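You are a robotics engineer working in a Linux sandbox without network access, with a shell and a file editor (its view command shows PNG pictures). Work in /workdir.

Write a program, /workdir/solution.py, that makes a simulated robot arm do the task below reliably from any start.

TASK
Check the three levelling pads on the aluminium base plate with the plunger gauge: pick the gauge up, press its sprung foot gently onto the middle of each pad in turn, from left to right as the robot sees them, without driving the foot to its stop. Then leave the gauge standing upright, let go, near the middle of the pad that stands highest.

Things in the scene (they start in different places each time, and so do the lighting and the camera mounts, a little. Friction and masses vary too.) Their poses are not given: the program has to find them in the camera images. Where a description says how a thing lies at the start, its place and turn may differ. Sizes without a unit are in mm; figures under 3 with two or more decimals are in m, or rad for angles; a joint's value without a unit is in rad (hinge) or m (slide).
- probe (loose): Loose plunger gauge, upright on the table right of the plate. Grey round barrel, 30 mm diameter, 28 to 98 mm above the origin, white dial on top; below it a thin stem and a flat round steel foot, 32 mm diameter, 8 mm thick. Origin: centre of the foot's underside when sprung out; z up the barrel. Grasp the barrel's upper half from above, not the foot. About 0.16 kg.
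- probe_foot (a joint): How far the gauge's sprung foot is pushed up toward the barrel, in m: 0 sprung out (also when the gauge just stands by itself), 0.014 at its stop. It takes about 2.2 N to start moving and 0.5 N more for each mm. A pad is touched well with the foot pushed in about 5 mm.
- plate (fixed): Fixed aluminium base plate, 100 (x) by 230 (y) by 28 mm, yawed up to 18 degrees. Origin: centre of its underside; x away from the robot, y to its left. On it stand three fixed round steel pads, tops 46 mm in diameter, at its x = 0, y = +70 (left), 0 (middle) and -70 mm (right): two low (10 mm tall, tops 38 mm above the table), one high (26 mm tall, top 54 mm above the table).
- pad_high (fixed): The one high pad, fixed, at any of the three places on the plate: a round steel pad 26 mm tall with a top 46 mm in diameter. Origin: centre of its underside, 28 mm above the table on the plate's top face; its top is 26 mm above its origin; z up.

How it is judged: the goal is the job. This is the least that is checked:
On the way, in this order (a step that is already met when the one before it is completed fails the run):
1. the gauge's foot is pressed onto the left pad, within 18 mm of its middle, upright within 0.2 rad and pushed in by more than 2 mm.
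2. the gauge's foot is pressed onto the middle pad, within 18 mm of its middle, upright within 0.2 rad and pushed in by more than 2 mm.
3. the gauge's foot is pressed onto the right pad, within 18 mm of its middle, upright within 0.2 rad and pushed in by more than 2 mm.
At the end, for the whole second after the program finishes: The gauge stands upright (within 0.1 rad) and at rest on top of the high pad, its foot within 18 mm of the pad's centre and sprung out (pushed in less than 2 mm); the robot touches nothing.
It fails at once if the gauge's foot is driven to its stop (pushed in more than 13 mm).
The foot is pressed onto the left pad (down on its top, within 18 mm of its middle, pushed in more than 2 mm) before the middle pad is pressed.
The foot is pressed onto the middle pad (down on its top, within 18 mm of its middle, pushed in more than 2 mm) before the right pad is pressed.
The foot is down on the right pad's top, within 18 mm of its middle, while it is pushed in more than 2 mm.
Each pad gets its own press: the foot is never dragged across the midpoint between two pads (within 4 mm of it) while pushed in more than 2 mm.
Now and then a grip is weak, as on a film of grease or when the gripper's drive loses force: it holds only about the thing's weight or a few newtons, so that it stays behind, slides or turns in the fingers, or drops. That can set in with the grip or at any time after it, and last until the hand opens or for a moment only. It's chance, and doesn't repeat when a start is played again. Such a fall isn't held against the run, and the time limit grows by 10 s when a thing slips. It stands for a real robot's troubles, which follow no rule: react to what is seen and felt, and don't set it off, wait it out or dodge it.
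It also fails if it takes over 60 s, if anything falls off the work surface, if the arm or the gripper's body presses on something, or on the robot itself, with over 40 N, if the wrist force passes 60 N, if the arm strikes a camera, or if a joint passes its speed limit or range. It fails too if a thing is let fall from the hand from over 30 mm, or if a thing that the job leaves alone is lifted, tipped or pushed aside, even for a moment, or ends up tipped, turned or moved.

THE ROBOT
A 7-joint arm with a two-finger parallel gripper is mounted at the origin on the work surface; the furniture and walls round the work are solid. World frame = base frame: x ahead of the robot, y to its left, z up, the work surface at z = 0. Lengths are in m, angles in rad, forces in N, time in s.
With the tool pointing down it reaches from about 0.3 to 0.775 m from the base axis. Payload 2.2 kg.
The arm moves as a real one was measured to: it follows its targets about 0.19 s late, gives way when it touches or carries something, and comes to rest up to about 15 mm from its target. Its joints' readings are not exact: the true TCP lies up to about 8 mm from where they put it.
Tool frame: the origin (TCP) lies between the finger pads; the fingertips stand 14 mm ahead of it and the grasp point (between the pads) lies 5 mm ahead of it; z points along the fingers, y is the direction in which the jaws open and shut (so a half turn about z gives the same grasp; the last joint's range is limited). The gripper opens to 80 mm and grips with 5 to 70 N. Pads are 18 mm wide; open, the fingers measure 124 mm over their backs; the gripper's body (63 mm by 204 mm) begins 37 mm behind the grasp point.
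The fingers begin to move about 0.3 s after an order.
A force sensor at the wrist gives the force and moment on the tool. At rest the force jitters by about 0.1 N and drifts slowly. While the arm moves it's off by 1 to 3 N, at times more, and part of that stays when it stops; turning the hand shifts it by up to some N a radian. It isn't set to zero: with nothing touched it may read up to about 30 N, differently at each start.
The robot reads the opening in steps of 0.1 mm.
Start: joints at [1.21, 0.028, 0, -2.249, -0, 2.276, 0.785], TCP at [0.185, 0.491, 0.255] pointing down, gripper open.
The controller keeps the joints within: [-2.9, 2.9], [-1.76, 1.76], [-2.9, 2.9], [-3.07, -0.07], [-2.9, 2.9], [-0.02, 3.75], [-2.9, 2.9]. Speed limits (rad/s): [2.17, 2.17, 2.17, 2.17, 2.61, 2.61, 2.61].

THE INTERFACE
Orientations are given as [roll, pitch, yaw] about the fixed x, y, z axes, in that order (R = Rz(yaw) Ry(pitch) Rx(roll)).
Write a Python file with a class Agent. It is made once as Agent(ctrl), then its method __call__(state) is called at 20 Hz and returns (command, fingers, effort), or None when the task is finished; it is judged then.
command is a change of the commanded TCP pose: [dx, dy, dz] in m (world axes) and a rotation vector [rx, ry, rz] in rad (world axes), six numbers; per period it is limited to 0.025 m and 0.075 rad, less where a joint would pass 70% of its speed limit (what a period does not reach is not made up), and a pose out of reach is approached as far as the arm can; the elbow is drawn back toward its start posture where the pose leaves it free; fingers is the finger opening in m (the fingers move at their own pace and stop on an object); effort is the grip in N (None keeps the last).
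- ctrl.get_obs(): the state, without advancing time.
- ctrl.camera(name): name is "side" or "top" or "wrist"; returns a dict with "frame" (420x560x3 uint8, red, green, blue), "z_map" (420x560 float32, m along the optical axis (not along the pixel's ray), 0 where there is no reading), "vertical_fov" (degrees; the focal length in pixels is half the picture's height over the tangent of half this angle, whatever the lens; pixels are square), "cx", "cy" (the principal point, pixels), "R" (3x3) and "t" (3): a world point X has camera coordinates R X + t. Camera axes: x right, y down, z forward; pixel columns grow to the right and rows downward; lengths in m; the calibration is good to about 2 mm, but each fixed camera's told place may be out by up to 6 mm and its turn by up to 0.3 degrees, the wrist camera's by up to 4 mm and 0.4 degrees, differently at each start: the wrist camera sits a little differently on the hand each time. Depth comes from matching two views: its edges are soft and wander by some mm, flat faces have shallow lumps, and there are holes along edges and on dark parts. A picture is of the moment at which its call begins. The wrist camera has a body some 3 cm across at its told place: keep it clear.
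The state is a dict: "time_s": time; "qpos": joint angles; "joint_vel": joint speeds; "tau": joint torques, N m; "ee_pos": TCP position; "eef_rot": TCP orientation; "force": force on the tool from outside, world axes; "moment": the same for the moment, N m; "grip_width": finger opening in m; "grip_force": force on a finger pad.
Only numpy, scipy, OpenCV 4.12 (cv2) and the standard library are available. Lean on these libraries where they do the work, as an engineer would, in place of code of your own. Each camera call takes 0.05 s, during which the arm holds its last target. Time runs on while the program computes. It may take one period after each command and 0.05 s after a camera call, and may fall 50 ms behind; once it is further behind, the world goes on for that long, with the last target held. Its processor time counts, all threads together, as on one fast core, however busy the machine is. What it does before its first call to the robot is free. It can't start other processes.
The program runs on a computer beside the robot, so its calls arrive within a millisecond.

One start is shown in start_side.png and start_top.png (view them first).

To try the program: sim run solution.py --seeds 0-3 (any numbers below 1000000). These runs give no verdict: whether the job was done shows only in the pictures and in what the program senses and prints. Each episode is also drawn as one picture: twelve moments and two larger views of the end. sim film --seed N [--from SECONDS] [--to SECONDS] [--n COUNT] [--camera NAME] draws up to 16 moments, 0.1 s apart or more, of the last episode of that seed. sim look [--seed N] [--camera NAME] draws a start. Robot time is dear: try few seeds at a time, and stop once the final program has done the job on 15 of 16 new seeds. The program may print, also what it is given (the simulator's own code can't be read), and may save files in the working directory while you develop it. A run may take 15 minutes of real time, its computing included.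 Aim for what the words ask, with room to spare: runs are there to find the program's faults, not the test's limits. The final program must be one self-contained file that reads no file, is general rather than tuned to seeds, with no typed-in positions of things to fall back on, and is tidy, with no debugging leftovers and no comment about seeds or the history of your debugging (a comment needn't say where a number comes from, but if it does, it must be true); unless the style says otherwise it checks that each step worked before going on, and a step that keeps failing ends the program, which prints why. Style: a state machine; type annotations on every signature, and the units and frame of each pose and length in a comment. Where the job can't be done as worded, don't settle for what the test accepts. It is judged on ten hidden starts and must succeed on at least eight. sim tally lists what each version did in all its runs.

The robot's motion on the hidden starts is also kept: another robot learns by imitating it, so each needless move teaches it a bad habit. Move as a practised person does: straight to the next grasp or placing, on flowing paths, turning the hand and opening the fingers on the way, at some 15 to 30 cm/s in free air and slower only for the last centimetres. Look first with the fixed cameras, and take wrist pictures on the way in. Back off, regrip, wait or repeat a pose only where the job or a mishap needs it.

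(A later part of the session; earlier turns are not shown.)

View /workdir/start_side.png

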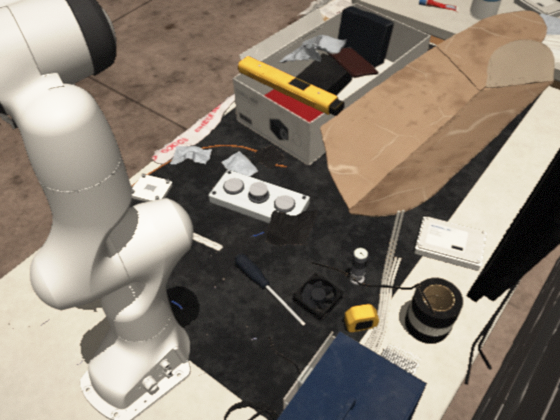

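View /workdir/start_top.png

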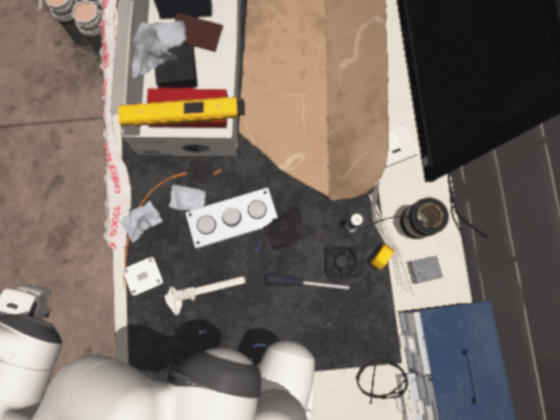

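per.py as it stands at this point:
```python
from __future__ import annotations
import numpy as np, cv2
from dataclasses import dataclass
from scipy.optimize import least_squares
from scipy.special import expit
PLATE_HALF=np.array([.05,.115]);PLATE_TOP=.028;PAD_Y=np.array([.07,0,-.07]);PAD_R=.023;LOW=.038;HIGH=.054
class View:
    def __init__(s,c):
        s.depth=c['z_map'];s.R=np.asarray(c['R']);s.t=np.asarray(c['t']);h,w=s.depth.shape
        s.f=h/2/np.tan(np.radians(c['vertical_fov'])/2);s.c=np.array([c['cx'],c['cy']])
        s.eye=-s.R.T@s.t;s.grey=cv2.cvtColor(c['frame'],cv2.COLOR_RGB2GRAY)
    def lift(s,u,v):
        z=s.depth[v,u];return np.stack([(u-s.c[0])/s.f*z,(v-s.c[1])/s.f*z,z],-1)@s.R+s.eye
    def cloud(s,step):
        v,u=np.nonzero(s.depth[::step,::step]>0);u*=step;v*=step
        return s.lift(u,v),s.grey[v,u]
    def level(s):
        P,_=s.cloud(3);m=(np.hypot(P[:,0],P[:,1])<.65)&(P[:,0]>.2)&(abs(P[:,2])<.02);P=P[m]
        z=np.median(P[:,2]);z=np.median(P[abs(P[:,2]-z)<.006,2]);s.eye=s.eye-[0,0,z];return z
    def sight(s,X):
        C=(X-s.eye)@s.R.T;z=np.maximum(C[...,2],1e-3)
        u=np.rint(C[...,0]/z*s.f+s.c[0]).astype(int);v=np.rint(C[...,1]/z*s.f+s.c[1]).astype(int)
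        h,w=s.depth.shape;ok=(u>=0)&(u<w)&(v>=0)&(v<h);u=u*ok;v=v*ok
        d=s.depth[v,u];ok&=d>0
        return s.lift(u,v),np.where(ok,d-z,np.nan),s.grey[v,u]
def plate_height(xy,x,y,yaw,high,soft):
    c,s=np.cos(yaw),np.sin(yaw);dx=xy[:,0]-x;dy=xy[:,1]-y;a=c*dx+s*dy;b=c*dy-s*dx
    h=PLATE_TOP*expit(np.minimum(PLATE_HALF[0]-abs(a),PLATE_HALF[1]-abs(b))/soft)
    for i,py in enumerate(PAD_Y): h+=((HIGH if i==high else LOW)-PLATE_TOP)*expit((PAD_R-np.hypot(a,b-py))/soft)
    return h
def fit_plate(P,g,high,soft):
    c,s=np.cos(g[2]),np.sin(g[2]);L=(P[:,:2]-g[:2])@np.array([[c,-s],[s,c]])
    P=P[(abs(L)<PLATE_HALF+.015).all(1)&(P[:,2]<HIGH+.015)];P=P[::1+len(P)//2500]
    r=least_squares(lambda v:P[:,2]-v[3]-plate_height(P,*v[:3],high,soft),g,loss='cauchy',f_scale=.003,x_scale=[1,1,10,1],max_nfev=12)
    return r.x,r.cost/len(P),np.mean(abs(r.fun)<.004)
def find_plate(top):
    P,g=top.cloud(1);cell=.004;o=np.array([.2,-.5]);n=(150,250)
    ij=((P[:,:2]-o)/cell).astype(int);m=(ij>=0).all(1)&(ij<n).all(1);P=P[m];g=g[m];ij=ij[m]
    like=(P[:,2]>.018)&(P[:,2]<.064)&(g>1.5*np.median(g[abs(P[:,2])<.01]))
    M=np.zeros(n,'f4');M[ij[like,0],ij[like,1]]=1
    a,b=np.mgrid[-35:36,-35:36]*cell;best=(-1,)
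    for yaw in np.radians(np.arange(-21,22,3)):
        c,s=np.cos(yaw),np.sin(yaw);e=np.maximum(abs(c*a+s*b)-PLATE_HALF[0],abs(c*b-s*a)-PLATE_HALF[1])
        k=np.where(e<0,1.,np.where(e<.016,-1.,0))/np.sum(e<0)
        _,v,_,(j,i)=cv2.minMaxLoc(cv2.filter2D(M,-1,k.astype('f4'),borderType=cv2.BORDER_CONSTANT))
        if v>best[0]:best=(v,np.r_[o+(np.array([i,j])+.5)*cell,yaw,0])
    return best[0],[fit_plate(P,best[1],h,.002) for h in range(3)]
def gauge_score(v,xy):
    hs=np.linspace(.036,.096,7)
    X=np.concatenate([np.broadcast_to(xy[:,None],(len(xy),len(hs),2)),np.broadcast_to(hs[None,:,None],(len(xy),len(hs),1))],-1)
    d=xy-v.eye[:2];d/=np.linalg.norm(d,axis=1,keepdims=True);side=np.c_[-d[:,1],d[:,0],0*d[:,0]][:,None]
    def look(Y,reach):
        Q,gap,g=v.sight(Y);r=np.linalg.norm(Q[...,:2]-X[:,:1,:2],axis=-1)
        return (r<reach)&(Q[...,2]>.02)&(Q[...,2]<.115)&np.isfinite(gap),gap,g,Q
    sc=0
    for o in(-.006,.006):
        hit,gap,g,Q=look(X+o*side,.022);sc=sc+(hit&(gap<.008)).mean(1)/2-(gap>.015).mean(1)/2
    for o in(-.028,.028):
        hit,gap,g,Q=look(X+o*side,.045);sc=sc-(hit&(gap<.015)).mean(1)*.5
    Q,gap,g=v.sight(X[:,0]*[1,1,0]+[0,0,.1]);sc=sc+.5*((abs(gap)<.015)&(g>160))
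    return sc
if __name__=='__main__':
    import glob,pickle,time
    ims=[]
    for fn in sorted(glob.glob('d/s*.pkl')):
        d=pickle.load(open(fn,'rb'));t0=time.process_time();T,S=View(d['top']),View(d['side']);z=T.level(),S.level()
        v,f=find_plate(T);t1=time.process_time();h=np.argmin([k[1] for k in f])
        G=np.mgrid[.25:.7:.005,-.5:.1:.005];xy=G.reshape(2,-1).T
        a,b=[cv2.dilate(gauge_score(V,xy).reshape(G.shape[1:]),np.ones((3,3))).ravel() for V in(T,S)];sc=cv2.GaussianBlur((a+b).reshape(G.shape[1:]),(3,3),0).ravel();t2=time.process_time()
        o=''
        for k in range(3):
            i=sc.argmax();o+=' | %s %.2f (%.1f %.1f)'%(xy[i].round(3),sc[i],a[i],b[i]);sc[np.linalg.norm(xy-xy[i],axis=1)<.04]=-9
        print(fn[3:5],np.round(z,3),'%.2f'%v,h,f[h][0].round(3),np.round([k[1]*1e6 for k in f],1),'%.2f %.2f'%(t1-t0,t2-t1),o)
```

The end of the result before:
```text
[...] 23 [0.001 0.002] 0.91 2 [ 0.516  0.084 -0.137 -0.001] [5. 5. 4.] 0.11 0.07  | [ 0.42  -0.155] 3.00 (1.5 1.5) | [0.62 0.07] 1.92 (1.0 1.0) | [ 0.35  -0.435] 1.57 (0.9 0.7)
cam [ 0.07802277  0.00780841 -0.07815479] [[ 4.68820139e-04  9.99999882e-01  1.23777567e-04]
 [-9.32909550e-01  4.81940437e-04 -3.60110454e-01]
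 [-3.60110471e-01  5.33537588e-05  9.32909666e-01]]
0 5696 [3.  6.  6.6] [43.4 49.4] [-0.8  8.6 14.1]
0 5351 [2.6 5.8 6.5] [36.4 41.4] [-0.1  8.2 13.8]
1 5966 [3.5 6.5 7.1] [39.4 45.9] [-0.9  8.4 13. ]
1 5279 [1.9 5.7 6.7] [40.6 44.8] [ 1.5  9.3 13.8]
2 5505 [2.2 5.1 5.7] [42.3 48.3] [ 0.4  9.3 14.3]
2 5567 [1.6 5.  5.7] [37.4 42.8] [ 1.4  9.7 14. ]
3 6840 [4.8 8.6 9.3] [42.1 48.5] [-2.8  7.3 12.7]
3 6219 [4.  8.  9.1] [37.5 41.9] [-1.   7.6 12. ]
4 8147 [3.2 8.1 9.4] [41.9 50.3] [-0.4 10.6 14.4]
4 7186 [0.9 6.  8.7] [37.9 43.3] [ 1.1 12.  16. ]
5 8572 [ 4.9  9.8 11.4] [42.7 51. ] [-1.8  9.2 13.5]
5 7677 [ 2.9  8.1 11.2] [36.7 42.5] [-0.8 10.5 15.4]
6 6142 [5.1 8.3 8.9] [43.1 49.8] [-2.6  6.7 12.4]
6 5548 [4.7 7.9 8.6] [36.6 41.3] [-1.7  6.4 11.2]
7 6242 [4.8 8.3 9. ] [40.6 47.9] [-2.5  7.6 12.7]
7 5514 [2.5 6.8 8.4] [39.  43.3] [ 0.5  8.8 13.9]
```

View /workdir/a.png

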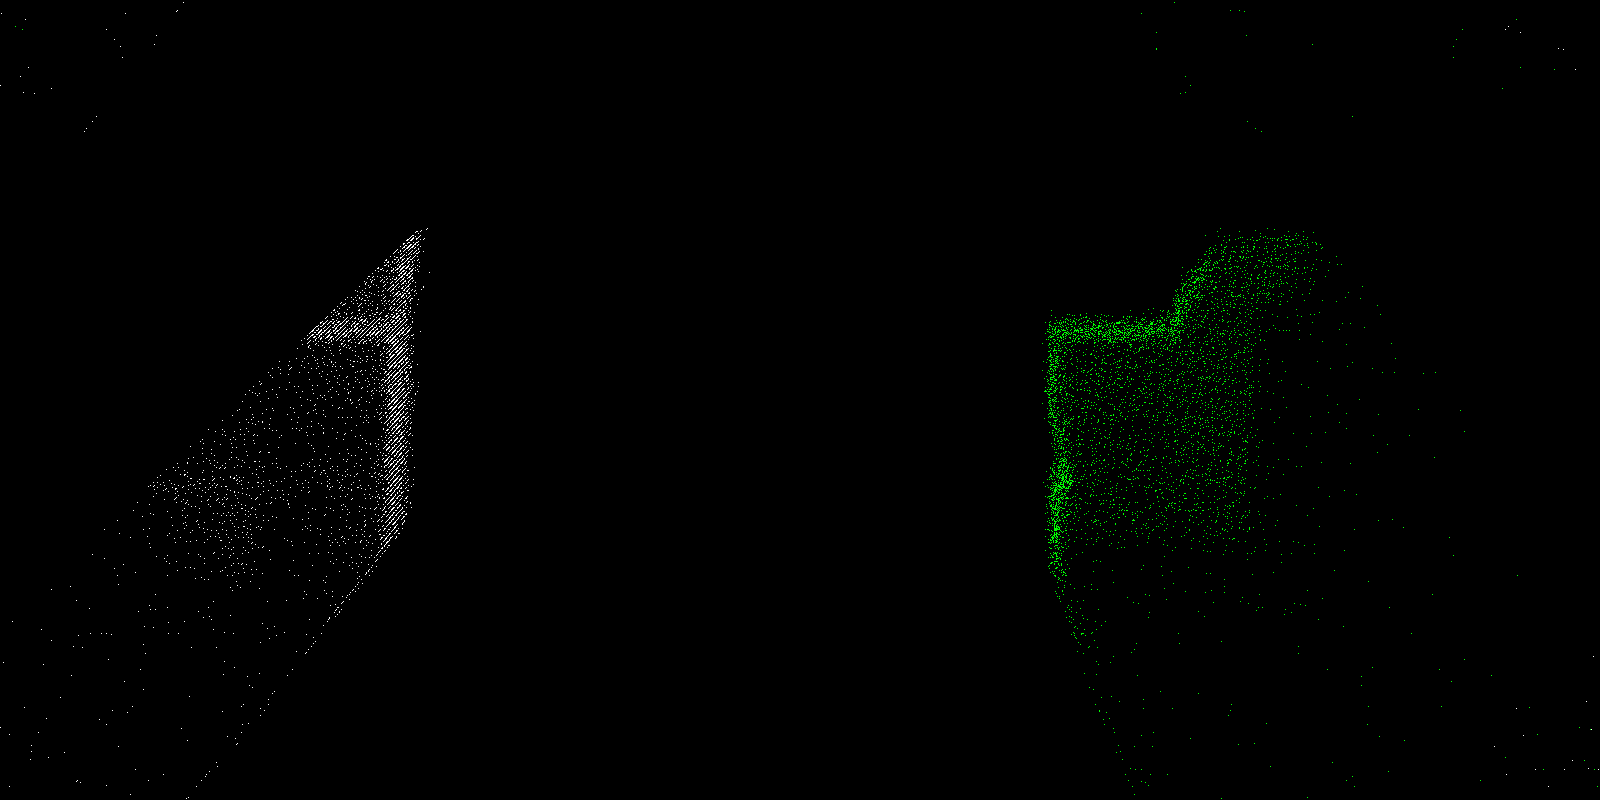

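```bash
cd /workdir; python3 - <<'E'
s=open('per.py').read()
a=s.index('    sc=0\n');b=s.index("if __name__")
s=s[:a]+'''    def on(Y,reach,zmax):
        Q,gap,g=v.sight(Y);r=np.linalg.norm(Q[...,:2]-X[:,:1,:2],axis=-1)
        return (r<reach)&(Q[...,2]>.02)&(Q[...,2]<zmax)&(gap<.01),gap>.015
    wide=on(X+.028*side,.05,.135)[0]|on(X-.028*side,.05,.135)[0]
    sc=0
    for o in(-.006,.006):
        hit,thru=on(X+o*side,.022,.115);sc=sc+((hit&~wide).mean(1)-thru.mean(1))/2
    Q,gap,g=v.sight(X[:,0]*[1,1,0]+[0,0,.1]);sc=sc+.5*((abs(gap)<.015)&(g>160))
    Q,gap,g=v.sight(X[:,0]*[1,1,0]+[0,0,.13]);sc=sc-1*(abs(gap)<.012)
    return sc
def crowd(views,G):
    P=np.vstack([v.cloud(1)[0] for v in views]);P=P[(P[:,2]>.065)&(P[:,2]<.125)]
    ij=np.rint((P[:,:2]-G[:,0,0])/.005).astype(int);ij=ij[(ij>=0).all(1)&(ij<G.shape[1:]).all(1)]
    M=np.zeros(G.shape[1:],'f4');np.add.at(M,tuple(ij.T),1);M=(M>1).astype('f4')
    r=np.hypot(*np.mgrid[-10:11,-10:11])*.005;k=((r>.03)&(r<.05)).astype('f4')
    return cv2.filter2D(M,-1,k/k.sum())
'''+s[b:]
s=s.replace(".reshape(G.shape[1:]),(3,3),0).ravel();",".reshape(G.shape[1:]),(3,3),0).ravel();cr=crowd((T,S),G).ravel();sc-=4*cr;").replace("(%.1f %.1f)'%(xy[i].round(3),sc[i],a[i],b[i])","(%.1f %.1f %.2f)'%(xy[i].round(3),sc[i],a[i],b[i],cr[i])").replace("np.round(z,3),'%.2f'%v,h,f[h][0].round(3),np.round([k[1]*1e6 for k in f],1),","")
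open('per.py','w').write(s)
E
OMP_NUM_THREADS=1 OPENBLAS_NUM_THREADS=1 python3 per.py
```

```text
00 0.12 0.09  | [ 0.505 -0.475] 0.59 (0.6 0.7 0.13) | [0.625 0.07 ] 0.19 (0.2 0.7 0.19) | [ 0.37  -0.375] 0.16 (1.0 0.4 0.31)
01 0.10 0.08  | [ 0.33  -0.325] 2.70 (1.4 1.4 -0.00) | [ 0.435 -0.29 ] 0.75 (0.5 0.3 0.00) | [ 0.34  -0.435] 0.38 (0.9 0.9 0.31)
02 0.09 0.07  | [ 0.395 -0.18 ] 2.97 (1.5 1.5 0.00) | [ 0.5   -0.465] 0.57 (0.6 0.6 0.15) | [ 0.37  -0.375] 0.35 (1.0 0.6 0.24)
03 0.10 0.08  | [ 0.45  -0.165] 2.68 (1.5 1.5 0.07) | [ 0.495 -0.47 ] 0.81 (0.9 0.4 0.11) | [ 0.42  -0.085] 0.50 (1.0 0.3 0.18)
04 0.10 0.08  | [ 0.365 -0.32 ] 2.96 (1.5 1.5 0.01) | [ 0.49  -0.475] 1.07 (0.9 0.9 0.17) | [ 0.435 -0.29 ] 0.60 (0.5 0.2 0.02)
05 0.10 0.07  | [ 0.48 -0.12] 2.51 (1.5 1.2 0.05) | [ 0.49 -0.47] 1.10 (0.9 1.0 0.15) | [ 0.34 -0.43] 0.36 (0.7 1.0 0.29)
06 0.10 0.08  | [ 0.475 -0.225] 1.29 (0.0 1.4 0.03) | [ 0.5  -0.47] 1.04 (0.9 0.7 0.11) | [ 0.345 -0.43 ] 0.68 (0.9 1.0 0.28)
07 0.10 0.08  | [ 0.43  -0.175] 2.85 (1.5 1.5 0.04) | [ 0.5   -0.465] 1.01 (0.9 0.8 0.11) | [ 0.37  -0.375] 0.28 (1.0 0.4 0.29)
08 0.10 0.07  | [ 0.415 -0.285] 2.62 (1.5 1.5 0.05) | [ 0.49  -0.475] 0.74 (1.0 0.7 0.18) | [ 0.455 -0.295] 0.13 (0.6 0.3 0.15)
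09 0.10 0.08  | [ 0.445 -0.22 ] 2.66 (1.4 1.5 0.04) | [ 0.495 -0.465] 0.41 (0.7 0.6 0.12) | [ 0.365 -0.375] 0.22 (1.0 0.5 0.29)
10 0.10 0.08  | [ 0.405 -0.225] 2.96 (1.5 1.5 0.01) | [ 0.495 -0.46 ] 0.85 (0.9 0.8 0.15) | [ 0.46  -0.265] 0.27 (0.1 0.4 0.03)
11 0.10 0.08  | [ 0.465 -0.135] 2.55 (1.4 1.4 0.06) | [ 0.495 -0.47 ] 0.88 (0.9 0.9 0.17) | [ 0.34 -0.43] 0.44 (0.9 1.0 0.33)
12 0.10 0.08  | [ 0.495 -0.47 ] 0.76 (0.6 1.0 0.12) | [ 0.335 -0.425] 0.70 (0.8 1.0 0.26) | [ 0.49 -0.27] 0.61 (0.0 0.9 0.06)
13 0.10 0.08  | [ 0.41 -0.17] 2.85 (1.5 1.5 0.03) | [ 0.43  -0.415] 0.40 (1.0 0.6 0.28) | [ 0.435 -0.29 ] 0.35 (0.4 0.1 0.02)
14 0.09 0.08  | [ 0.435 -0.285] 0.53 (0.2 0.4 0.01) | [ 0.345 -0.43 ] 0.40 (0.9 0.8 0.28) | [ 0.51  -0.185] 0.39 (0.0 0.4 0.01)
15 0.10 0.07  | [ 0.405 -0.24 ] 2.63 (1.5 1.4 0.03) | [ 0.45  -0.285] 0.35 (0.4 0.2 0.04) | [ 0.495 -0.46 ] 0.22 (0.8 0.4 0.15)
16 0.09 0.07  | [ 0.44  -0.265] 2.38 (1.3 1.4 0.07) | [ 0.495 -0.475] 0.94 (0.7 0.9 0.14) | [ 0.415 -0.085] 0.41 (0.9 0.1 0.13)
17 0.09 0.07  | [ 0.32 -0.3 ] 2.99 (1.5 1.5 0.00) | [ 0.49 -0.47] 0.84 (0.8 0.7 0.12) | [ 0.44 -0.29] 0.35 (0.5 -0.1 0.00)
18 0.09 0.07  | [ 0.405 -0.235] 2.92 (1.5 1.4 0.01) | [ 0.495 -0.465] 1.11 (1.0 0.9 0.12) | [ 0.42  -0.075] 0.33 (0.7 0.3 0.12)
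19 0.09 0.07  | [ 0.43 -0.2 ] 2.82 (1.5 1.5 0.04) | [ 0.505 -0.47 ] 0.88 (1.0 0.4 0.09) | [ 0.345 -0.425] 0.39 (0.9 1.0 0.30)
20 0.09 0.07  | [ 0.405 -0.195] 2.96 (1.5 1.5 0.01) | [ 0.45  -0.295] 1.02 (0.9 0.2 0.01) | [ 0.495 -0.47 ] 1.01 (0.9 0.8 0.16)
21 0.09 0.07  | [ 0.41 -0.2 ] 2.80 (1.5 1.5 0.02) | [ 0.445 -0.285] 0.78 (0.6 0.4 0.02) | [ 0.605 -0.465] 0.46 (1.0 -0.1 0.12)
22 0.09 0.08  | [ 0.405 -0.21 ] 3.00 (1.5 1.5 0.00) | [ 0.49 -0.47] 0.65 (0.7 0.9 0.14) | [ 0.455 -0.285] 0.54 (0.5 0.3 0.01)
23 0.09 0.08  | [ 0.42  -0.155] 2.92 (1.5 1.5 0.02) | [0.625 0.07 ] 0.42 (0.1 1.0 0.16) | [ 0.34  -0.435] 0.41 (0.6 1.0 0.24)
```

```bash
cd /workdir; cat > solution.py <<'E'
"""Check three levelling pads with a plunger gauge, then stand the gauge on the high one.

Units: m, rad, N and s throughout. Positions are in the world (robot base) frame unless a
comment says "tool frame", "plate frame" or "gauge frame". A hand pose is the 6-vector
[x, y, z, yaw, lean_x, lean_y]: the TCP's position, the heading of the tool's x axis with
the fingers pointing down, and a rotation vector (world x, y) that leans the hand from there.
"""
from __future__ import annotations

from dataclasses import dataclass, replace
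from enum import Enum, auto
from typing import Any, Callable, Generator, Optional

import cv2
import numpy as np
from scipy.optimize import least_squares
from scipy.spatial.transform import Rotation
from scipy.special import expit

Array = np.ndarray
UP = np.array([0.0, 0.0, 1.0])

# Plate frame: origin at the centre of the underside, y along the row of pads (m).
PLATE_HALF = np.array([0.050, 0.115])
PLATE_TOP = 0.028
PAD_Y = (0.070, 0.0, -0.070)
PAD_NAMES = ("left", "middle", "right")
PAD_RADIUS = 0.023
LOW_TOP, HIGH_TOP = 0.038, 0.054

# Gauge frame: origin under the sprung-out foot, z up the barrel (m).
BARREL_RADIUS, BARREL_BOTTOM, GAUGE_TOP = 0.015, 0.028, 0.100
FOOT_RADIUS, FOOT_TOP = 0.016, 0.008
GRIP_HEIGHT = 0.080
PRELOAD, SPRING_RATE = 2.2, 500.0  # N, N/m

# Tool frame (m).
GRASP_POINT = np.array([0.0, 0.0, 0.005])
OPEN = 0.080
FINGER_FRONT = 0.009
GRIP_FORCE = 40.0  # N

PERIOD, LAG = 0.05, 0.22  # s
CRUISE, TURN_RATE = 0.27, 1.0  # m/s, rad/s
PRESS_DEPTH = 0.005
HOVER = 0.010


# ---------------------------------------------------------------- seeing

class View:
    """One colour and depth picture with its camera pose."""

    def __init__(self, shot: dict[str, Any]) -> None:
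        self.depth = shot["z_map"]  # m along the optical axis
        self.grey = cv2.cvtColor(shot["frame"], cv2.COLOR_RGB2GRAY)
        self.rot = np.asarray(shot["R"])  # world to camera
        self.eye = -self.rot.T @ np.asarray(shot["t"])
        self.focal = self.depth.shape[0] / 2 / np.tan(np.radians(shot["vertical_fov"]) / 2)
        self.cx, self.cy = shot["cx"], shot["cy"]

    def lift(self, u: Array, v: Array) -> Array:
        z = self.depth[v, u]
        rays = np.stack([(u - self.cx) / self.focal * z, (v - self.cy) / self.focal * z, z], -1)
        return rays @ self.rot + self.eye

    def cloud(self, step: int) -> tuple[Array, Array]:
        v, u = np.nonzero(self.depth[::step, ::step] > 0)
        return self.lift(u * step, v * step), self.grey[v * step, u * step]

    def level(self) -> float:
        points, _ = self.cloud(5)
        z = points[(np.hypot(points[:, 0], points[:, 1]) < 0.65) & (points[:, 0] > 0.2), 2]
        floor = 0.0
        for band in (0.018, 0.006):
            near = z[abs(z - floor) < band]
            floor = float(np.median(near)) if len(near) > 50 else floor
        self.eye = self.eye - floor * UP
        return floor

    def sight(self, places: Array) -> tuple[Array, Array, Array]:
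        local = (places - self.eye) @ self.rot.T
        z = np.maximum(local[..., 2], 1e-3)
        u = np.rint(local[..., 0] / z * self.focal + self.cx).astype(int)
        v = np.rint(local[..., 1] / z * self.focal + self.cy).astype(int)
        inside = (u >= 0) & (u < self.depth.shape[1]) & (v >= 0) & (v < self.depth.shape[0])
        u, v = u * inside, v * inside
        gap = np.where(inside & (self.depth[v, u] > 0), self.depth[v, u] - z, np.nan)
        return self.lift(u, v), gap, self.grey[v, u]


CELL = 0.005
GRID = np.moveaxis(np.mgrid[0.10:0.85:CELL, -0.60:0.55:CELL], 0, -1)


def cells(points: Array) -> tuple[Array, Array]:
    index = np.rint((points[..., :2] - GRID[0, 0]) / CELL).astype(int)
    index = np.clip(index, 0, np.array(GRID.shape[:2]) - 1)
    return index[..., 0], index[..., 1]


def at_height(xy: Array, z: float) -> Array:
    return np.concatenate([xy[..., :2], np.full(xy.shape[:-1] + (1,), z)], -1)


@dataclass
class Plate:
    pose: Array  # x, y, yaw, z
    high: int

    def pad(self, index: int) -> Array:
        x, y, yaw, z = self.pose
        top = HIGH_TOP if index == self.high else LOW_TOP
        return np.array([x - np.sin(yaw) * PAD_Y[index], y + np.cos(yaw) * PAD_Y[index], z + top])

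    def local(self, points: Array) -> tuple[Array, Array]:
        x, y, yaw, _ = self.pose
        dx, dy = points[..., 0] - x, points[..., 1] - y
        return np.cos(yaw) * dx + np.sin(yaw) * dy, np.cos(yaw) * dy - np.sin(yaw) * dx

    def outside(self, points: Array) -> Array:
        a, b = self.local(points)
        return np.maximum(abs(a) - PLATE_HALF[0], abs(b) - PLATE_HALF[1])

    def surface(self, points: Array, blur: float) -> Array:
        a, b = self.local(points)
        z = self.pose[3] + PLATE_TOP * expit(-self.outside(points) / blur)
        for index, y in enumerate(PAD_Y):
            rise = (HIGH_TOP if index == self.high else LOW_TOP) - PLATE_TOP
            z = z + rise * expit((PAD_RADIUS - np.hypot(a, b - y)) / blur)
        return z


def fit_plate(points: Array, guess: Plate, blurs: tuple[float, ...]) -> tuple[Plate, float]:
    points = points[(guess.outside(points) < 0.015) & (points[:, 2] < guess.pose[3] + HIGH_TOP + 0.012)]
    if len(points) < 500:
        return guess, 0.0
    points = points[::1 + len(points) // 2000]
    pose = guess.pose
    for blur in blurs:
        fit = least_squares(lambda p: points[:, 2] - Plate(p, guess.high).surface(points, blur), pose,
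                            loss="soft_l1", f_scale=0.002, x_scale=[1, 1, 10, 1], max_nfev=6)
        pose = fit.x
    return Plate(pose, guess.high), float(np.mean(abs(fit.fun) < 0.005))


def find_plate(top: View) -> Optional[Plate]:
    points, grey = top.cloud(1)
    table_grey = np.median(grey[abs(points[:, 2]) < 0.01])
    like_plate = (points[:, 2] > 0.018) & (points[:, 2] < HIGH_TOP + 0.01) & (grey > 1.3 * table_grey)
    mask = np.zeros(GRID.shape[:2], np.float32)
    mask[cells(points[like_plate])] = 1
    window = np.moveaxis(np.mgrid[-28:29, -28:29], 0, -1) * CELL
    matches = []
    for yaw in np.radians(np.arange(-20, 21, 4)):
        edge = Plate(np.array([0, 0, yaw, 0]), 0).outside(window)
        kernel = np.select([edge < 0, edge < 0.016], [1, -1]) / np.sum(edge < 0)
        _, score, _, (j, i) = cv2.minMaxLoc(cv2.filter2D(mask, -1, kernel.astype(np.float32)))
        matches.append((score, *GRID[i, j], yaw, 0.0))
    score, *pose = max(matches)
    if score < 0.5:
        return None
    fits = [fit_plate(points, Plate(np.array(pose), high), (0.002,)) for high in range(3)]
    return max(fits, key=lambda fit: fit[1])[0]


def standing_score(view: View, bases: Array) -> Array:
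    axis = bases[:, None] + np.linspace(0.036, 0.096, 6)[:, None] * UP
    across = np.cross(UP, bases - view.eye)[:, None]
    across /= np.linalg.norm(across, axis=-1, keepdims=True)

    def probe(offset: float, reach: float, height: float) -> tuple[Array, Array]:
        seen, gap, _ = view.sight(axis + offset * across)
        seen = seen - bases[:, None]
        near = (np.hypot(seen[..., 0], seen[..., 1]) < reach) & (seen[..., 2] > 0.02) & (seen[..., 2] < height)
        return near & (gap < 0.01), gap > 0.015

    too_wide = probe(0.028, 0.05, 0.135)[0] | probe(-0.028, 0.05, 0.135)[0]
    score = np.zeros(len(bases))
    for offset in (-0.006, 0.006):
        solid, empty = probe(offset, 0.022, 0.115)
        score += ((solid & ~too_wide).mean(1) - empty.mean(1)) / 2
    _, gap, grey = view.sight(bases + GAUGE_TOP * UP)
    score += 0.5 * ((abs(gap) < 0.015) & (grey > 160))
    score -= abs(view.sight(bases + 0.13 * UP)[1]) < 0.012
    return score


class Scene:
    def __init__(self, top: View, side: View) -> None:
        self.top, self.side = top, side
        points = np.vstack([top.cloud(1)[0], side.cloud(1)[0]])
        points = points[points[:, 2] < 0.5]
        height = np.zeros(GRID.shape[:2])
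        np.maximum.at(height, cells(points), points[:, 2])
        self.height = cv2.medianBlur(height.astype(np.float32), 3)
        self.overhang = (self.height > GAUGE_TOP + 0.025) & (side.sight(at_height(GRID, 0.05))[1] > 0)
        tall = np.zeros(GRID.shape[:2], np.float32)
        np.add.at(tall, cells(points[(points[:, 2] > 0.065) & (points[:, 2] < 0.125)]), 1)
        radius = np.hypot(*np.mgrid[-10:11, -10:11]) * CELL
        ring = ((radius > 0.03) & (radius < 0.05)).astype(np.float32)
        self.crowding = cv2.filter2D((tall > 1).astype(np.float32), -1, ring / ring.sum())

    def gauge_spots(self, plate: Plate) -> list[Array]:
        reach = np.linalg.norm(GRID, axis=-1)
        allowed = (reach > 0.3) & (reach < 0.7) & (GRID[..., 0] > 0.2) & (plate.local(GRID)[1] < -PLATE_HALF[1])
        score = -4 * self.crowding - 9 * ~allowed
        for view in (self.top, self.side):
            layer = np.zeros(GRID.shape[:2], np.float32)
            layer[allowed] = standing_score(view, at_height(GRID[allowed], 0.0))
            score = score + cv2.blur(cv2.dilate(layer, np.ones((3, 3))), (3, 3))
        if score.max() < 1.6:
            score += self.top.sight(at_height(GRID, GAUGE_TOP))[1] < -0.025
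            score -= 2 * np.maximum(reach - 0.55, 0)
        spots = []
        for _ in range(3):
            best = GRID[np.unravel_index(score.argmax(), score.shape)]
            print("spot", best, score.max())
            spots.append(at_height(best, 0.0))
            score[np.linalg.norm(GRID - best, axis=-1) < 0.10] = -9
        return spots

    def obstruction(self, samples: Array, own: Array) -> float:
        index = cells(samples)
        depth = np.clip(self.height[index] + 0.015 - samples[:, 2], 0, 0.02) / 0.02
        depth[np.linalg.norm(samples[:, :2] - own[:2], axis=1) < 0.03] = 0
        return float(np.sum(depth * np.where(self.overhang[index], 0.1, 1.0)))


@dataclass
class Gauge:
    origin: Array
    axis: Array

    def moved(self, rot: Rotation, shift: Array) -> Gauge:
        return Gauge(rot.apply(self.origin) + shift, rot.apply(self.axis))

    def point(self, height: float) -> Array:
        return self.origin + height * self.axis

    def local(self, points: Array) -> tuple[Array, Array]:
        offset = points - self.origin
        along = offset @ self.axis
        return np.linalg.norm(offset - along[:, None] * self.axis, axis=1), along


def fit_standing(points: Array, base: Array, eye: Array) -> Optional[Array]:
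    offset = points - base
    points = points[(np.hypot(offset[:, 0], offset[:, 1]) < 0.028) & (offset[:, 2] > 0.032) & (offset[:, 2] < 0.092)]
    if len(points) < 60:
        return None
    away = base[:2] - eye[:2]
    start = np.median(points[:, :2], axis=0) + 0.012 * away / np.linalg.norm(away)
    fit = least_squares(lambda c: np.linalg.norm(points[:, :2] - c, axis=1) - BARREL_RADIUS, start,
                        loss="cauchy", f_scale=0.001, max_nfev=12)
    print("standing", fit.x, len(points), np.mean(abs(fit.fun) < 0.002))
    return np.append(fit.x, base[2]) if np.mean(abs(fit.fun) < 0.002) > 0.6 else None


# ---------------------------------------------------------------- moving

def hand_rotation(pose: Array) -> Rotation:
    return Rotation.from_rotvec([pose[4], pose[5], 0]) * Rotation.from_euler("xyz", [np.pi, 0, pose[3]])


def hand_pose(position: Array, yaw: float) -> Array:
    return np.array([*position, yaw, 0.0, 0.0])


def raised(pose: Array, dz: float) -> Array:
    return pose + np.array([0, 0, dz, 0, 0, 0])


def hand_outline() -> Array:
    body = np.mgrid[-0.04:0.041:0.02, -0.11:0.111:0.02, -0.032:-0.031].reshape(3, -1).T
    fingers = np.mgrid[-0.015:0.016:0.015, -0.065:0.066:0.013, 0.014:0.015].reshape(3, -1).T
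    camera = np.mgrid[0.06:0.101:0.02, -0.02:0.021:0.02, -0.06:-0.059].reshape(3, -1).T
    sight_line = np.linspace([0.02, 0, 0.03], [0.13, 0, -0.13], 16)
    return np.vstack([body, fingers, camera, sight_line])


@dataclass
class Stroke:
    start: float
    duration: float
    change: Array
    bow: Array

    def offset(self, time: float) -> Array:
        ramp = min(0.5, self.duration / 2)

        def run_up(t: float) -> float:
            t = max(t, 0.0)
            return t - ramp / 2 if t > ramp else (t - ramp / np.pi * np.sin(np.pi * t / ramp)) / 2

        t, span = time - self.start, self.duration - ramp
        share = (run_up(t) - run_up(t - span)) / span
        return share * self.change + 4 * share * (1 - share) * self.bow


class Arm:
    def __init__(self, state: dict[str, Any]) -> None:
        self.state = state
        self.rest = hand_pose(state["ee_pos"], state["eef_rot"][2])
        self.strokes: list[Stroke] = []
        self.sent_position, self.sent_rotation = self.position.copy(), self.rotation
        self.trim = np.zeros(6)
        self.trimming = np.ones(6)
        self.fingers = OPEN

    @property
    def time(self) -> float:
        return self.state["time_s"]

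    @property
    def position(self) -> Array:
        return np.asarray(self.state["ee_pos"])

    @property
    def rotation(self) -> Rotation:
        return Rotation.from_euler("xyz", self.state["eef_rot"])

    @property
    def goal(self) -> Array:
        return self.rest + sum(stroke.change for stroke in self.strokes)

    @property
    def arrival(self) -> float:
        return max([self.time] + [stroke.start + stroke.duration for stroke in self.strokes])

    def planned(self, time: float) -> Array:
        return self.rest + sum(stroke.offset(time) for stroke in self.strokes)

    def move(self, goal: Array, speed: float = CRUISE, start: Optional[float] = None,
             duration: Optional[float] = None) -> float:
        origin = self.goal
        change = goal - origin
        bow = np.zeros(6)
        if np.linalg.norm(change[:2]) > 0.2:
            line = np.linspace(origin[:2], goal[:2], 11)[1:-1]
            share = np.linspace(0, 1, 11)[1:-1]
            reach = np.linalg.norm(line, axis=1)
            bow[:2] = line[4] / reach[4] * max(0.0, np.max((0.34 - reach) / (4 * share * (1 - share))))
        if duration is None:
            travel = max(np.linalg.norm(change[:3]) / speed, np.linalg.norm(change[3:]) / TURN_RATE)
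            duration = travel + np.clip(travel, 0.25, 0.5)
        start = self.time if start is None else max(start, self.time)
        self.strokes.append(Stroke(start, duration, change, bow))
        return start + duration

    def halt(self, pose: Array) -> None:
        self.rest, self.strokes = pose.copy(), []

    def command(self) -> Array:
        due = self.planned(self.time - LAG)
        error = np.concatenate([due[:3] - self.position, (hand_rotation(due) * self.rotation.inv()).as_rotvec()])
        ahead = self.planned(self.time + PERIOD)
        pace = np.linalg.norm((ahead - due) * [1, 1, 1, 0.2, 0.2, 0.2]) / (LAG + PERIOD)
        gain = 2.2 / (1 + (pace / 0.08) ** 2)
        limit = np.repeat([0.008, 0.05], 3)
        self.trim += gain * PERIOD * self.trimming * np.clip(error, -limit, limit)
        self.trim = np.clip(self.trim, -4 * limit, 4 * limit)
        step = ahead[:3] + self.trim[:3] - self.sent_position
        turn = (Rotation.from_rotvec(self.trim[3:]) * hand_rotation(ahead) * self.sent_rotation.inv()).as_rotvec()
        step *= min(1.0, 0.018 / (np.linalg.norm(step) + 1e-9))
        turn *= min(1.0, 0.06 / (np.linalg.norm(turn) + 1e-9))
        self.sent_position = self.sent_position + step
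        self.sent_rotation = Rotation.from_rotvec(turn) * self.sent_rotation
        while self.strokes and self.strokes[0].start + self.strokes[0].duration < self.time - LAG:
            self.rest = self.rest + self.strokes.pop(0).change
        return np.concatenate([step, turn])


# ---------------------------------------------------------------- the job

class Step(Enum):
    SURVEY = auto()
    REACH = auto()
    GRASP = auto()
    CARRY = auto()
    PRESS = auto()
    RELEASE = auto()
    DONE = auto()


class Agent:
    def __init__(self, ctrl: Any) -> None:
        self.ctrl = ctrl
        self.arm = Arm(ctrl.get_obs())
        self.mount_error = np.zeros(3)
        self.pressed = 0
        self.ticks = self.run()

    def __call__(self, state: dict[str, Any]) -> Optional[tuple[Array, float, float]]:
        self.arm.state = state
        if next(self.ticks, Step.DONE) is Step.DONE:
            return None
        return self.arm.command(), self.arm.fingers, GRIP_FORCE

    def run(self):
        handlers = {Step.SURVEY: self.survey, Step.REACH: self.reach, Step.GRASP: self.grasp,
                    Step.CARRY: self.carry, Step.PRESS: self.press, Step.RELEASE: self.release}
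        step = Step.SURVEY
        while step is not Step.DONE:
            print(f"{self.arm.time:5.2f} s  {step.name}")
            step = yield from handlers[step]()

    def until(self, time: float):
        while self.arm.time < time:
            yield

    def wrist_view(self) -> View:
        self.arm.state = self.ctrl.get_obs()
        view = View(self.ctrl.camera("wrist"))
        view.eye = view.eye - self.arm.rotation.apply(self.mount_error)
        return view

    def to_tool(self, points: Array) -> Array:
        return (points - self.arm.position) @ self.arm.rotation.as_matrix()

    def calibrate(self) -> None:
        points = self.to_tool(self.wrist_view().cloud(2)[0])
        points = points[(abs(points[:, 0]) < 0.02) & (points[:, 2] > 0) & (points[:, 2] < 0.008)]
        left, right = points[points[:, 1] > 0.03], points[points[:, 1] < -0.03]
        if min(len(left), len(right)) > 30:
            x = np.percentile(np.concatenate([left[:, 0], right[:, 0]]), 70) - FINGER_FRONT
            y = (np.percentile(left[:, 1], 8) + np.percentile(right[:, 1], 92)) / 2
            self.mount_error = np.clip([x, y, 0], -0.005, 0.005)
        print("mount", self.mount_error)

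    def clear_yaw(self, bases: list[Array], preferred: float) -> float:
        outline = hand_outline()
        highest = min(np.arctan2(base[1], base[0]) for base in bases) + 3.35
        options = np.append(np.arange(1.3, highest, 0.1), min(preferred, highest))

        def cost(yaw: float) -> float:
            samples = hand_rotation(hand_pose(np.zeros(3), yaw)).apply(outline - GRASP_POINT) + GRIP_HEIGHT * UP
            return sum(self.scene.obstruction(samples + base, base) for base in bases) + 0.5 * abs(yaw - preferred)

        return float(min(options, key=cost))

    def grasp_pose(self, base: Array, yaw: float) -> Array:
        return hand_pose(base + (GRIP_HEIGHT + GRASP_POINT[2]) * UP, yaw)

    def survey(self):
        top, side = View(self.ctrl.camera("top")), View(self.ctrl.camera("side"))
        self.calibrate()
        top.level(), side.level()
        self.plate = find_plate(top)
        self.scene = Scene(top, side)
        self.spots = self.scene.gauge_spots(self.plate)
        print(self.plate)
        yield
        return Step.REACH

    def reach(self):
        arm = self.arm
        base = self.spots.pop(0)
        yaw = self.clear_yaw([base], 2.4)
        print("yaw", yaw)
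        slant = np.array([0.055 * np.cos(yaw), 0.055 * np.sin(yaw), 0.07, 0, 0, 0])
        end = arm.move(self.grasp_pose(base, yaw) + slant)
        yield from self.until(end - 0.35)
        found = None
        while found is None and arm.time < end + 0.6:
            found = self.spot_standing(base, 0.06)
            yield
            yield
        if found is None:
            return Step.REACH
        end = arm.move(self.grasp_pose(found, yaw), speed=0.15)
        for before in (0.35, -0.05):
            yield from self.until(end - before)
            better = self.spot_standing(found, 0.01)
            if better is not None:
                found = better
                arm.move(self.grasp_pose(found, yaw), duration=0.35)
        self.base = found
        while np.linalg.norm(arm.position - arm.goal[:3]) > 0.004 and arm.time < end + 1.5:
            yield
        return Step.GRASP

    def spot_standing(self, near: Array, radius: float) -> Optional[Array]:
        view = self.wrist_view()
        floor = view.level()
        steps = np.arange(-radius, radius + 1e-6, CELL)
        bases = at_height(np.stack(np.meshgrid(steps, steps), -1).reshape(-1, 2) + near[:2], 0.0)
        score = standing_score(view, bases)
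        print("wrist", self.arm.time, bases[score.argmax()], score.max(), floor)
        if score.max() < 0.3:
            return None
        base = fit_standing(view.cloud(3)[0], bases[score > score.max() - 0.01].mean(0), view.eye)
        return None if base is None else base + floor * UP

    def grasp(self):
        arm = self.arm
        arm.fingers = 0.0
        start = arm.time
        while arm.state["grip_force"] < 15 and arm.time < start + 2:
            yield
        print("grip", arm.state["grip_width"], arm.state["grip_force"], self.to_tool(self.base))
        self.held = Gauge(self.to_tool(self.base) * [1, 0, 1], -UP)
        return Step.CARRY

    def pose_over(self, pad: int, gap: float, yaw: float) -> Array:
        rot = hand_rotation(hand_pose(np.zeros(3), yaw))
        return hand_pose(self.plate.pad(pad) + gap * UP - rot.apply(self.held.origin), yaw)

    def look_at_plate(self) -> None:
        plate, share = fit_plate(self.wrist_view().cloud(5)[0], self.plate, (0.003, 0.001))
        print("plate", self.arm.time, plate.pose.round(4), share)
        if share > 0.6:
            self.plate = plate

    def carry(self):
        arm = self.arm
        pad = self.pressed if self.pressed < 3 else self.plate.high
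        here = arm.goal
        yaw = here[3]
        if self.pressed == 0:
            yaw = self.clear_yaw([self.plate.pad(i) for i in range(3)], yaw)
            print("yaw", yaw)
            height = 0.11
        else:
            height = self.plate.pose[3] + HIGH_TOP + 0.015
        there = self.pose_over(pad, HOVER, yaw)
        cruise = max(height + self.held.origin[2], there[2])
        start = arm.time
        end = arm.move(raised(here, cruise - here[2]), speed=0.2)
        end = arm.move(raised(there, cruise - there[2]), start=start + 0.55 * (end - start))
        end = arm.move(there, speed=0.15, start=end - 0.35)
        for before in ((1.2, 0.6, 0.1) if self.pressed == 0 else (0.3,)):
            yield from self.until(end - before)
            self.look_at_plate()
            arm.move(self.pose_over(pad, HOVER, yaw), duration=0.4)
        yield from self.until(end + 0.1)
        return Step.PRESS

    def press(self):
        arm = self.arm
        pad = self.pressed if self.pressed < 3 else self.plate.high
        depth = PRESS_DEPTH if self.pressed < 3 else 0.001
        end = arm.move(self.pose_over(pad, -depth, arm.goal[3]), speed=0.025)
        zero = arm.state["force"][2]
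        touch = arm.goal[2] + depth
        while arm.time < end + 0.8:
            print("  %.2f d=%.1f F=%.2f xy=%s" % (arm.time, 1000 * (touch - arm.position[2]), arm.state["force"][2] - zero, ((arm.position - arm.goal[:3])[:2] * 1000).round(1)))
            yield
        self.wrist_view()
        self.pressed += 1
        return Step.CARRY if self.pressed < 4 else Step.RELEASE

    def release(self):
        arm = self.arm
        arm.fingers = OPEN
        while arm.state["grip_width"] < 0.055:
            yield
        yield from self.until(arm.move(raised(arm.goal, 0.06), speed=0.2) + LAG)
        self.wrist_view()
        return Step.DONE
E
cat > tail.py <<'E'

import pickle as _pk
_A=Agent
class _C:
    def __init__(s,c): s.c=c;s.pics=[]
    def get_obs(s): return s.c.get_obs()
    def camera(s,n):
        st=s.c.get_obs();r=s.c.camera(n);s.pics.append((n,st,r));return r
class Agent(_A):
    def __init__(s,c):
        s._c=_C(c);s._log=[];super().__init__(s._c)
    def __call__(s,st):
        try: r=super().__call__(st)
        except Exception:
            import traceback;print(traceback.format_exc());r=None
        s._log.append(dict(st,ref=s.arm.planned(st['time_s']-LAG),trim=s.arm.trim.copy(),fingers=s.arm.fingers))
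        if r is None:
            k='%.4f'%abs(s._log[0]['force'][0]);print('KEY',k)
            _pk.dump(dict(log=s._log,pics=s._c.pics,mount=s.mount_error,plate=(s.plate.pose,s.plate.high)),open(f'd/k{k}.pkl','wb'))
        return r
E
cat > go.sh <<'E'
cat solution.py tail.py > dev.py
sim run dev.py --seeds $1 > o.txt
python3 - <<'P'
import re,os
for b in re.split(r'(?m)^(?=seed \d+:)',open('o.txt').read()):
    m=re.match(r'seed (\d+):.*?KEY (\S+)',b,re.S)
    if m: os.rename(f'd/k{m[2]}.pkl',f'd/r{m[1]}.pkl')
P
cat o.txt
E
bash go.sh 2
```

```text
seed 2: ran (21.82 s, 0.17 s of it while the program computed)
  peaks (forces smoothed over 0.04 s; joint_speed as a share of its limit): {'wrist_N': 12.49, 'joint_speed': 0.67}
  printed:
     0.00 s  SURVEY
    mount [-0.00336437  0.00238151  0.        ]
    spot [ 0.39 -0.18] 3.0
    spot [ 0.495 -0.465] 0.4050925672054291
    spot [ 0.475 -0.265] 0.32407407462596893
    Plate(pose=array([ 0.53986012,  0.21023413, -0.17348481,  0.00105874]), high=1)
     0.37 s  REACH
    yaw 2.6000000000000014
    wrist 3.0167 [ 0.38 -0.18  0.  ] 0.5 0.002664359836608454
    standing [ 0.38916629 -0.19477735] 194 1.0
    wrist 3.9667 [ 0.37916629 -0.18977735  0.        ] 1.0 0.0032294221289676517
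    standing [ 0.39089081 -0.19285177] 847 1.0
    wrist 4.3667 [ 0.38089081 -0.18285177  0.        ] 1.0 0.0034664275772377795
    standing [ 0.39176213 -0.1921341 ] 1344 1.0
     4.67 s  GRASP
    grip 0.029435 28.410713374614716 [0.0028099  0.00148299 0.08186463]
     5.52 s  CARRY
    yaw 2.6000000000000014
    plate 7.7167 [ 0.5435  0.2018 -0.181   0.0023] 0.8534201954397395
    plate 8.3167 [ 0.5414  0.2028 -0.1837  0.003 ] 0.8809869375907112
    plate 8.8167 [ 0.5406  0.2036 -0.1811  0.0029] 0.8681710213776722
     9.02 s  PRESS
      9.02 d=-9.9 F=0.00 xy=[-4.9 -5.2]
      9.07 d=-9.6 F=0.07 xy=[-4.2 -4.6]
      9.12 d=-9.9 F=0.56 xy=[-3.4 -4. ]
      9.17 d=-10.7 F=0.10 xy=[-2.7 -3.2]
      9.22 d=-11.5 F=-0.26 xy=[-2.  -2.4]
      9.27 d=-12.3 F=0.16 xy=[-1.4 -1.6]
      9.32 d=-12.7 F=0.66 xy=[-1.  -0.9]
      9.37 d=-13.0 F=0.87 xy=[-0.7 -0.4]
      9.42 d=-12.9 F=0.92 xy=[-0.5 -0. ]
      9.47 d=-12.4 F=0.83 xy=[-0.4  0.2]
      9.52 d=-11.6 F=0.51 xy=[-0.2  0.3]
      9.57 d=-10.4 F=0.68 xy=[-0.1  0.3]
      9.62 d=-9.0 F=0.51 xy=[0.  0.3]
      9.67 d=-7.4 F=0.93 xy=[0.1 0.3]
      9.72 d=-5.7 F=0.93 xy=[0.2 0.2]
      9.77 d=-3.9 F=0.27 xy=[0.2 0. ]
      9.82 d=-2.2 F=-0.08 xy=[ 0.3 -0.1]
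      9.87 d=-0.6 F=2.74 xy=[ 0.3 -0.1]
      9.92 d=0.2 F=3.39 xy=[ 0.4 -0.1]
      9.97 d=0.3 F=3.92 xy=[ 0.4 -0. ]
      10.02 d=0.1 F=4.06 xy=[0.6 0.1]
      10.07 d=-0.1 F=4.11 xy=[0.8 0.2]
      10.12 d=-0.2 F=3.55 xy=[1.  0.2]
      10.17 d=-0.2 F=3.67 xy=[1.  0.2]
      10.22 d=-0.1 F=3.71 xy=[1.  0.2]
      10.27 d=-0.1 F=3.71 xy=[1.  0.3]
      10.32 d=0.1 F=3.54 xy=[0.9 0.3]
      10.37 d=0.3 F=3.95 xy=[0.9 0.3]
      10.42 d=0.6 F=4.20 xy=[0.9 0.3]
      10.47 d=0.9 F=4.20 xy=[0.9 0.3]
      10.52 d=1.3 F=4.31 xy=[0.9 0.3]
      10.57 d=1.6 F=4.40 xy=[0.9 0.4]
      10.62 d=1.9 F=4.60 xy=[0.9 0.4]
      10.67 d=2.2 F=4.62 xy=[0.9 0.4]
      10.72 d=2.4 F=4.97 xy=[0.9 0.4]
      10.77 d=2.5 F=5.07 xy=[0.9 0.4]
      10.82 d=2.7 F=5.29 xy=[0.9 0.4]
      10.87 d=2.8 F=5.23 xy=[0.9 0.4]
    10.92 s  CARRY
    plate 11.3167 [ 0.5403  0.2044 -0.1782  0.0028] 0.8521237545883587
    11.72 s  PRESS
      11.72 d=1.8 F=0.00 xy=[19.  26.6]
      11.77 d=0.2 F=1.66 xy=[20.5 24.3]
      11.82 d=-1.2 F=1.00 xy=[20.5 23.5]
      11.87 d=-1.9 F=4.33 xy=[19.2 22.1]
      11.92 d=-1.8 F=4.26 xy=[16.9 18.5]
      11.97 d=-1.6 F=4.84 xy=[14.6 14. ]
      12.02 d=-1.7 F=3.63 xy=[12.6  9.9]
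      12.07 d=-2.0 F=1.64 xy=[10.8  6.3]
      12.12 d=-1.8 F=2.46 xy=[8.9 3.4]
      12.17 d=-1.8 F=1.39 xy=[7.5 1.4]
      12.22 d=-1.7 F=2.98 xy=[6.3 0.1]
      12.27 d=-1.7 F=3.08 xy=[ 5.3 -0.7]
      12.32 d=-1.7 F=3.39 xy=[ 4.5 -1.1]
      12.37 d=-1.6 F=3.59 xy=[ 3.8 -1.3]
      12.42 d=-1.6 F=4.01 xy=[ 3.2 -1.6]
      12.47 d=-1.5 F=3.92 xy=[ 2.7 -1.7]
      12.52 d=-1.3 F=3.71 xy=[ 2.2 -1.9]
      12.57 d=-1.0 F=3.89 xy=[ 1.8 -2.1]
      12.62 d=-0.7 F=4.32 xy=[ 1.4 -2.2]
      12.67 d=-0.3 F=4.52 xy=[ 1.  -2.4]
      12.72 d=-0.1 F=4.75 xy=[ 0.7 -2.5]
      12.77 d=0.1 F=4.71 xy=[ 0.5 -2.6]
      12.82 d=0.3 F=4.80 xy=[ 0.3 -2.6]
      12.87 d=0.4 F=5.05 xy=[ 0.2 -2.6]
      12.92 d=0.5 F=4.80 xy=[ 0.1 -2.6]
      12.97 d=0.6 F=4.88 xy=[-0.1 -2.6]
      13.02 d=0.7 F=4.97 xy=[-0.2 -2.6]
      13.07 d=0.8 F=4.78 xy=[-0.3 -2.5]
      13.12 d=0.9 F=4.94 xy=[-0.5 -2.5]
      13.17 d=1.0 F=5.16 xy=[-0.6 -2.5]
      13.22 d=1.1 F=4.95 xy=[-0.8 -2.4]
      13.27 d=1.2 F=5.14 xy=[-1.  -2.4]
      13.32 d=1.3 F=5.20 xy=[-1.1 -2.3]
      13.37 d=1.4 F=5.15 xy=[-1.3 -2.2]
      13.42 d=1.5 F=5.33 xy=[-1.4 -2.2]
      13.47 d=1.6 F=5.42 xy=[-1.5 -2.1]
      13.52 d=1.7 F=5.37 xy=[-1.7 -2.1]
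      13.57 d=1.8 F=5.35 xy=[-1.8 -2. ]
    13.62 s  CARRY
    plate 14.1167 [ 0.5415  0.2033 -0.1819  0.0023] 0.8693664271717831
    14.52 s  PRESS
      14.52 d=-4.0 F=0.00 xy=[-1.6  0.2]
      14.57 d=-2.1 F=1.34 xy=[-3.  -2.4]
      14.62 d=-1.5 F=4.17 xy=[-3.4 -3.1]
      14.67 d=-1.9 F=3.31 xy=[-3.3 -2.8]
      14.72 d=-2.7 F=1.51 xy=[-3.  -2.4]
      14.77 d=-3.2 F=1.55 xy=[-2.7 -1.9]
      14.82 d=-3.6 F=1.26 xy=[-2.4 -1.5]
      14.87 d=-3.9 F=1.31 xy=[-2.1 -1. ]
      14.92 d=-4.2 F=1.46 xy=[-1.8 -0.6]
      14.97 d=-4.3 F=1.66 xy=[-1.5 -0.3]
      15.02 d=-4.4 F=1.56 xy=[-1.3 -0.1]
      15.07 d=-4.4 F=1.66 xy=[-1.1  0. ]
      15.12 d=-4.4 F=1.64 xy=[-1.   0.1]
      15.17 d=-4.2 F=1.42 xy=[-1.   0.1]
      15.22 d=-4.0 F=1.30 xy=[-1.2  0.1]
      15.27 d=-3.7 F=1.44 xy=[-1.4  0. ]
      15.32 d=-3.3 F=1.87 xy=[-1.6 -0. ]
      15.37 d=-2.9 F=1.72 xy=[-1.9 -0.1]
      15.42 d=-2.6 F=1.73 xy=[-2.2 -0.2]
      15.47 d=-2.2 F=1.81 xy=[-2.5 -0.3]
      15.52 d=-2.0 F=3.94 xy=[-2.6 -0.3]
      15.57 d=-2.1 F=3.35 xy=[-2.5 -0.3]
      15.62 d=-2.1 F=3.16 xy=[-2.5 -0.3]
      15.67 d=-2.0 F=3.51 xy=[-2.5 -0.3]
      15.72 d=-2.0 F=3.96 xy=[-2.5 -0.3]
      15.77 d=-2.0 F=4.49 xy=[-2.4 -0.3]
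      15.82 d=-2.0 F=4.63 xy=[-2.4 -0.3]
      15.87 d=-1.9 F=4.78 xy=[-2.4 -0.2]
      15.92 d=-1.6 F=4.80 xy=[-2.4 -0.3]
      15.97 d=-1.3 F=4.98 xy=[-2.4 -0.3]
      16.02 d=-0.8 F=5.38 xy=[-2.3 -0.3]
      16.07 d=-0.3 F=5.40 xy=[-2.3 -0.3]
      16.12 d=0.2 F=5.51 xy=[-2.3 -0.2]
      16.17 d=0.6 F=5.59 xy=[-2.3 -0.2]
      16.22 d=1.1 F=5.99 xy=[-2.3 -0.2]
      16.27 d=1.4 F=5.95 xy=[-2.3 -0.2]
      16.32 d=1.7 F=6.29 xy=[-2.3 -0.2]
      16.37 d=1.9 F=6.44 xy=[-2.3 -0.2]
    16.42 s  CARRY
    plate 16.8167 [ 0.5421  0.2035 -0.1777  0.0019] 0.8547486033519553
    17.22 s  PRESS
      17.22 d=-6.3 F=0.00 xy=[ -4.2 -15.4]
      17.27 d=-6.3 F=0.92 xy=[-4.  -5.2]
      17.32 d=-5.7 F=1.17 xy=[-4.   1.9]
      17.37 d=-4.8 F=0.02 xy=[-3.9  5.9]
      17.42 d=-3.9 F=-0.08 xy=[-3.6  7.4]
      17.47 d=-3.1 F=-0.98 xy=[-3.   7.2]
      17.52 d=-2.8 F=1.81 xy=[-2.3  6.3]
      17.57 d=-3.0 F=0.13 xy=[-1.4  5.2]
      17.62 d=-3.2 F=0.93 xy=[-0.7  3.9]
      17.67 d=-3.3 F=0.03 xy=[-0.1  2.7]
      17.72 d=-3.2 F=-0.01 xy=[0.4 1.6]
      17.77 d=-2.9 F=-0.40 xy=[0.7 0.8]
      17.82 d=-2.6 F=2.51 xy=[1.  0.2]
      17.87 d=-2.7 F=0.97 xy=[1.2 0.1]
      17.92 d=-2.6 F=2.26 xy=[1.3 0.1]
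      17.97 d=-2.6 F=1.90 xy=[1.4 0.1]
      18.02 d=-2.6 F=2.32 xy=[1.4 0.1]
      18.07 d=-2.6 F=2.36 xy=[1.4 0.1]
      18.12 d=-2.6 F=2.39 xy=[1.4 0.1]
      18.17 d=-2.6 F=2.52 xy=[1.4 0.1]
      18.22 d=-2.6 F=2.69 xy=[1.4 0. ]
      18.27 d=-2.6 F=2.79 xy=[1.4 0. ]
      18.32 d=-2.6 F=2.92 xy=[1.4 0. ]
      18.37 d=-2.6 F=3.17 xy=[1.4 0. ]
      18.42 d=-2.5 F=3.06 xy=[1.4 0. ]
      18.47 d=-2.4 F=3.33 xy=[1.4 0. ]
      18.52 d=-2.2 F=2.88 xy=[ 1.3 -0. ]
      18.57 d=-2.0 F=3.02 xy=[ 1.2 -0.1]
      18.62 d=-1.8 F=3.33 xy=[ 1.2 -0.1]
      18.67 d=-1.6 F=3.40 xy=[ 1.2 -0.1]
      18.72 d=-1.4 F=3.47 xy=[ 1.1 -0.1]
      18.77 d=-1.3 F=3.57 xy=[ 1.1 -0.1]
      18.82 d=-1.1 F=3.68 xy=[ 1.1 -0.1]
      18.87 d=-1.0 F=3.63 xy=[ 1.1 -0.2]
    18.92 s  RELEASE
    KEY 0.4426
seed 2 drawn, picture: /workdir/pics/film_26_2.png
1 run
```

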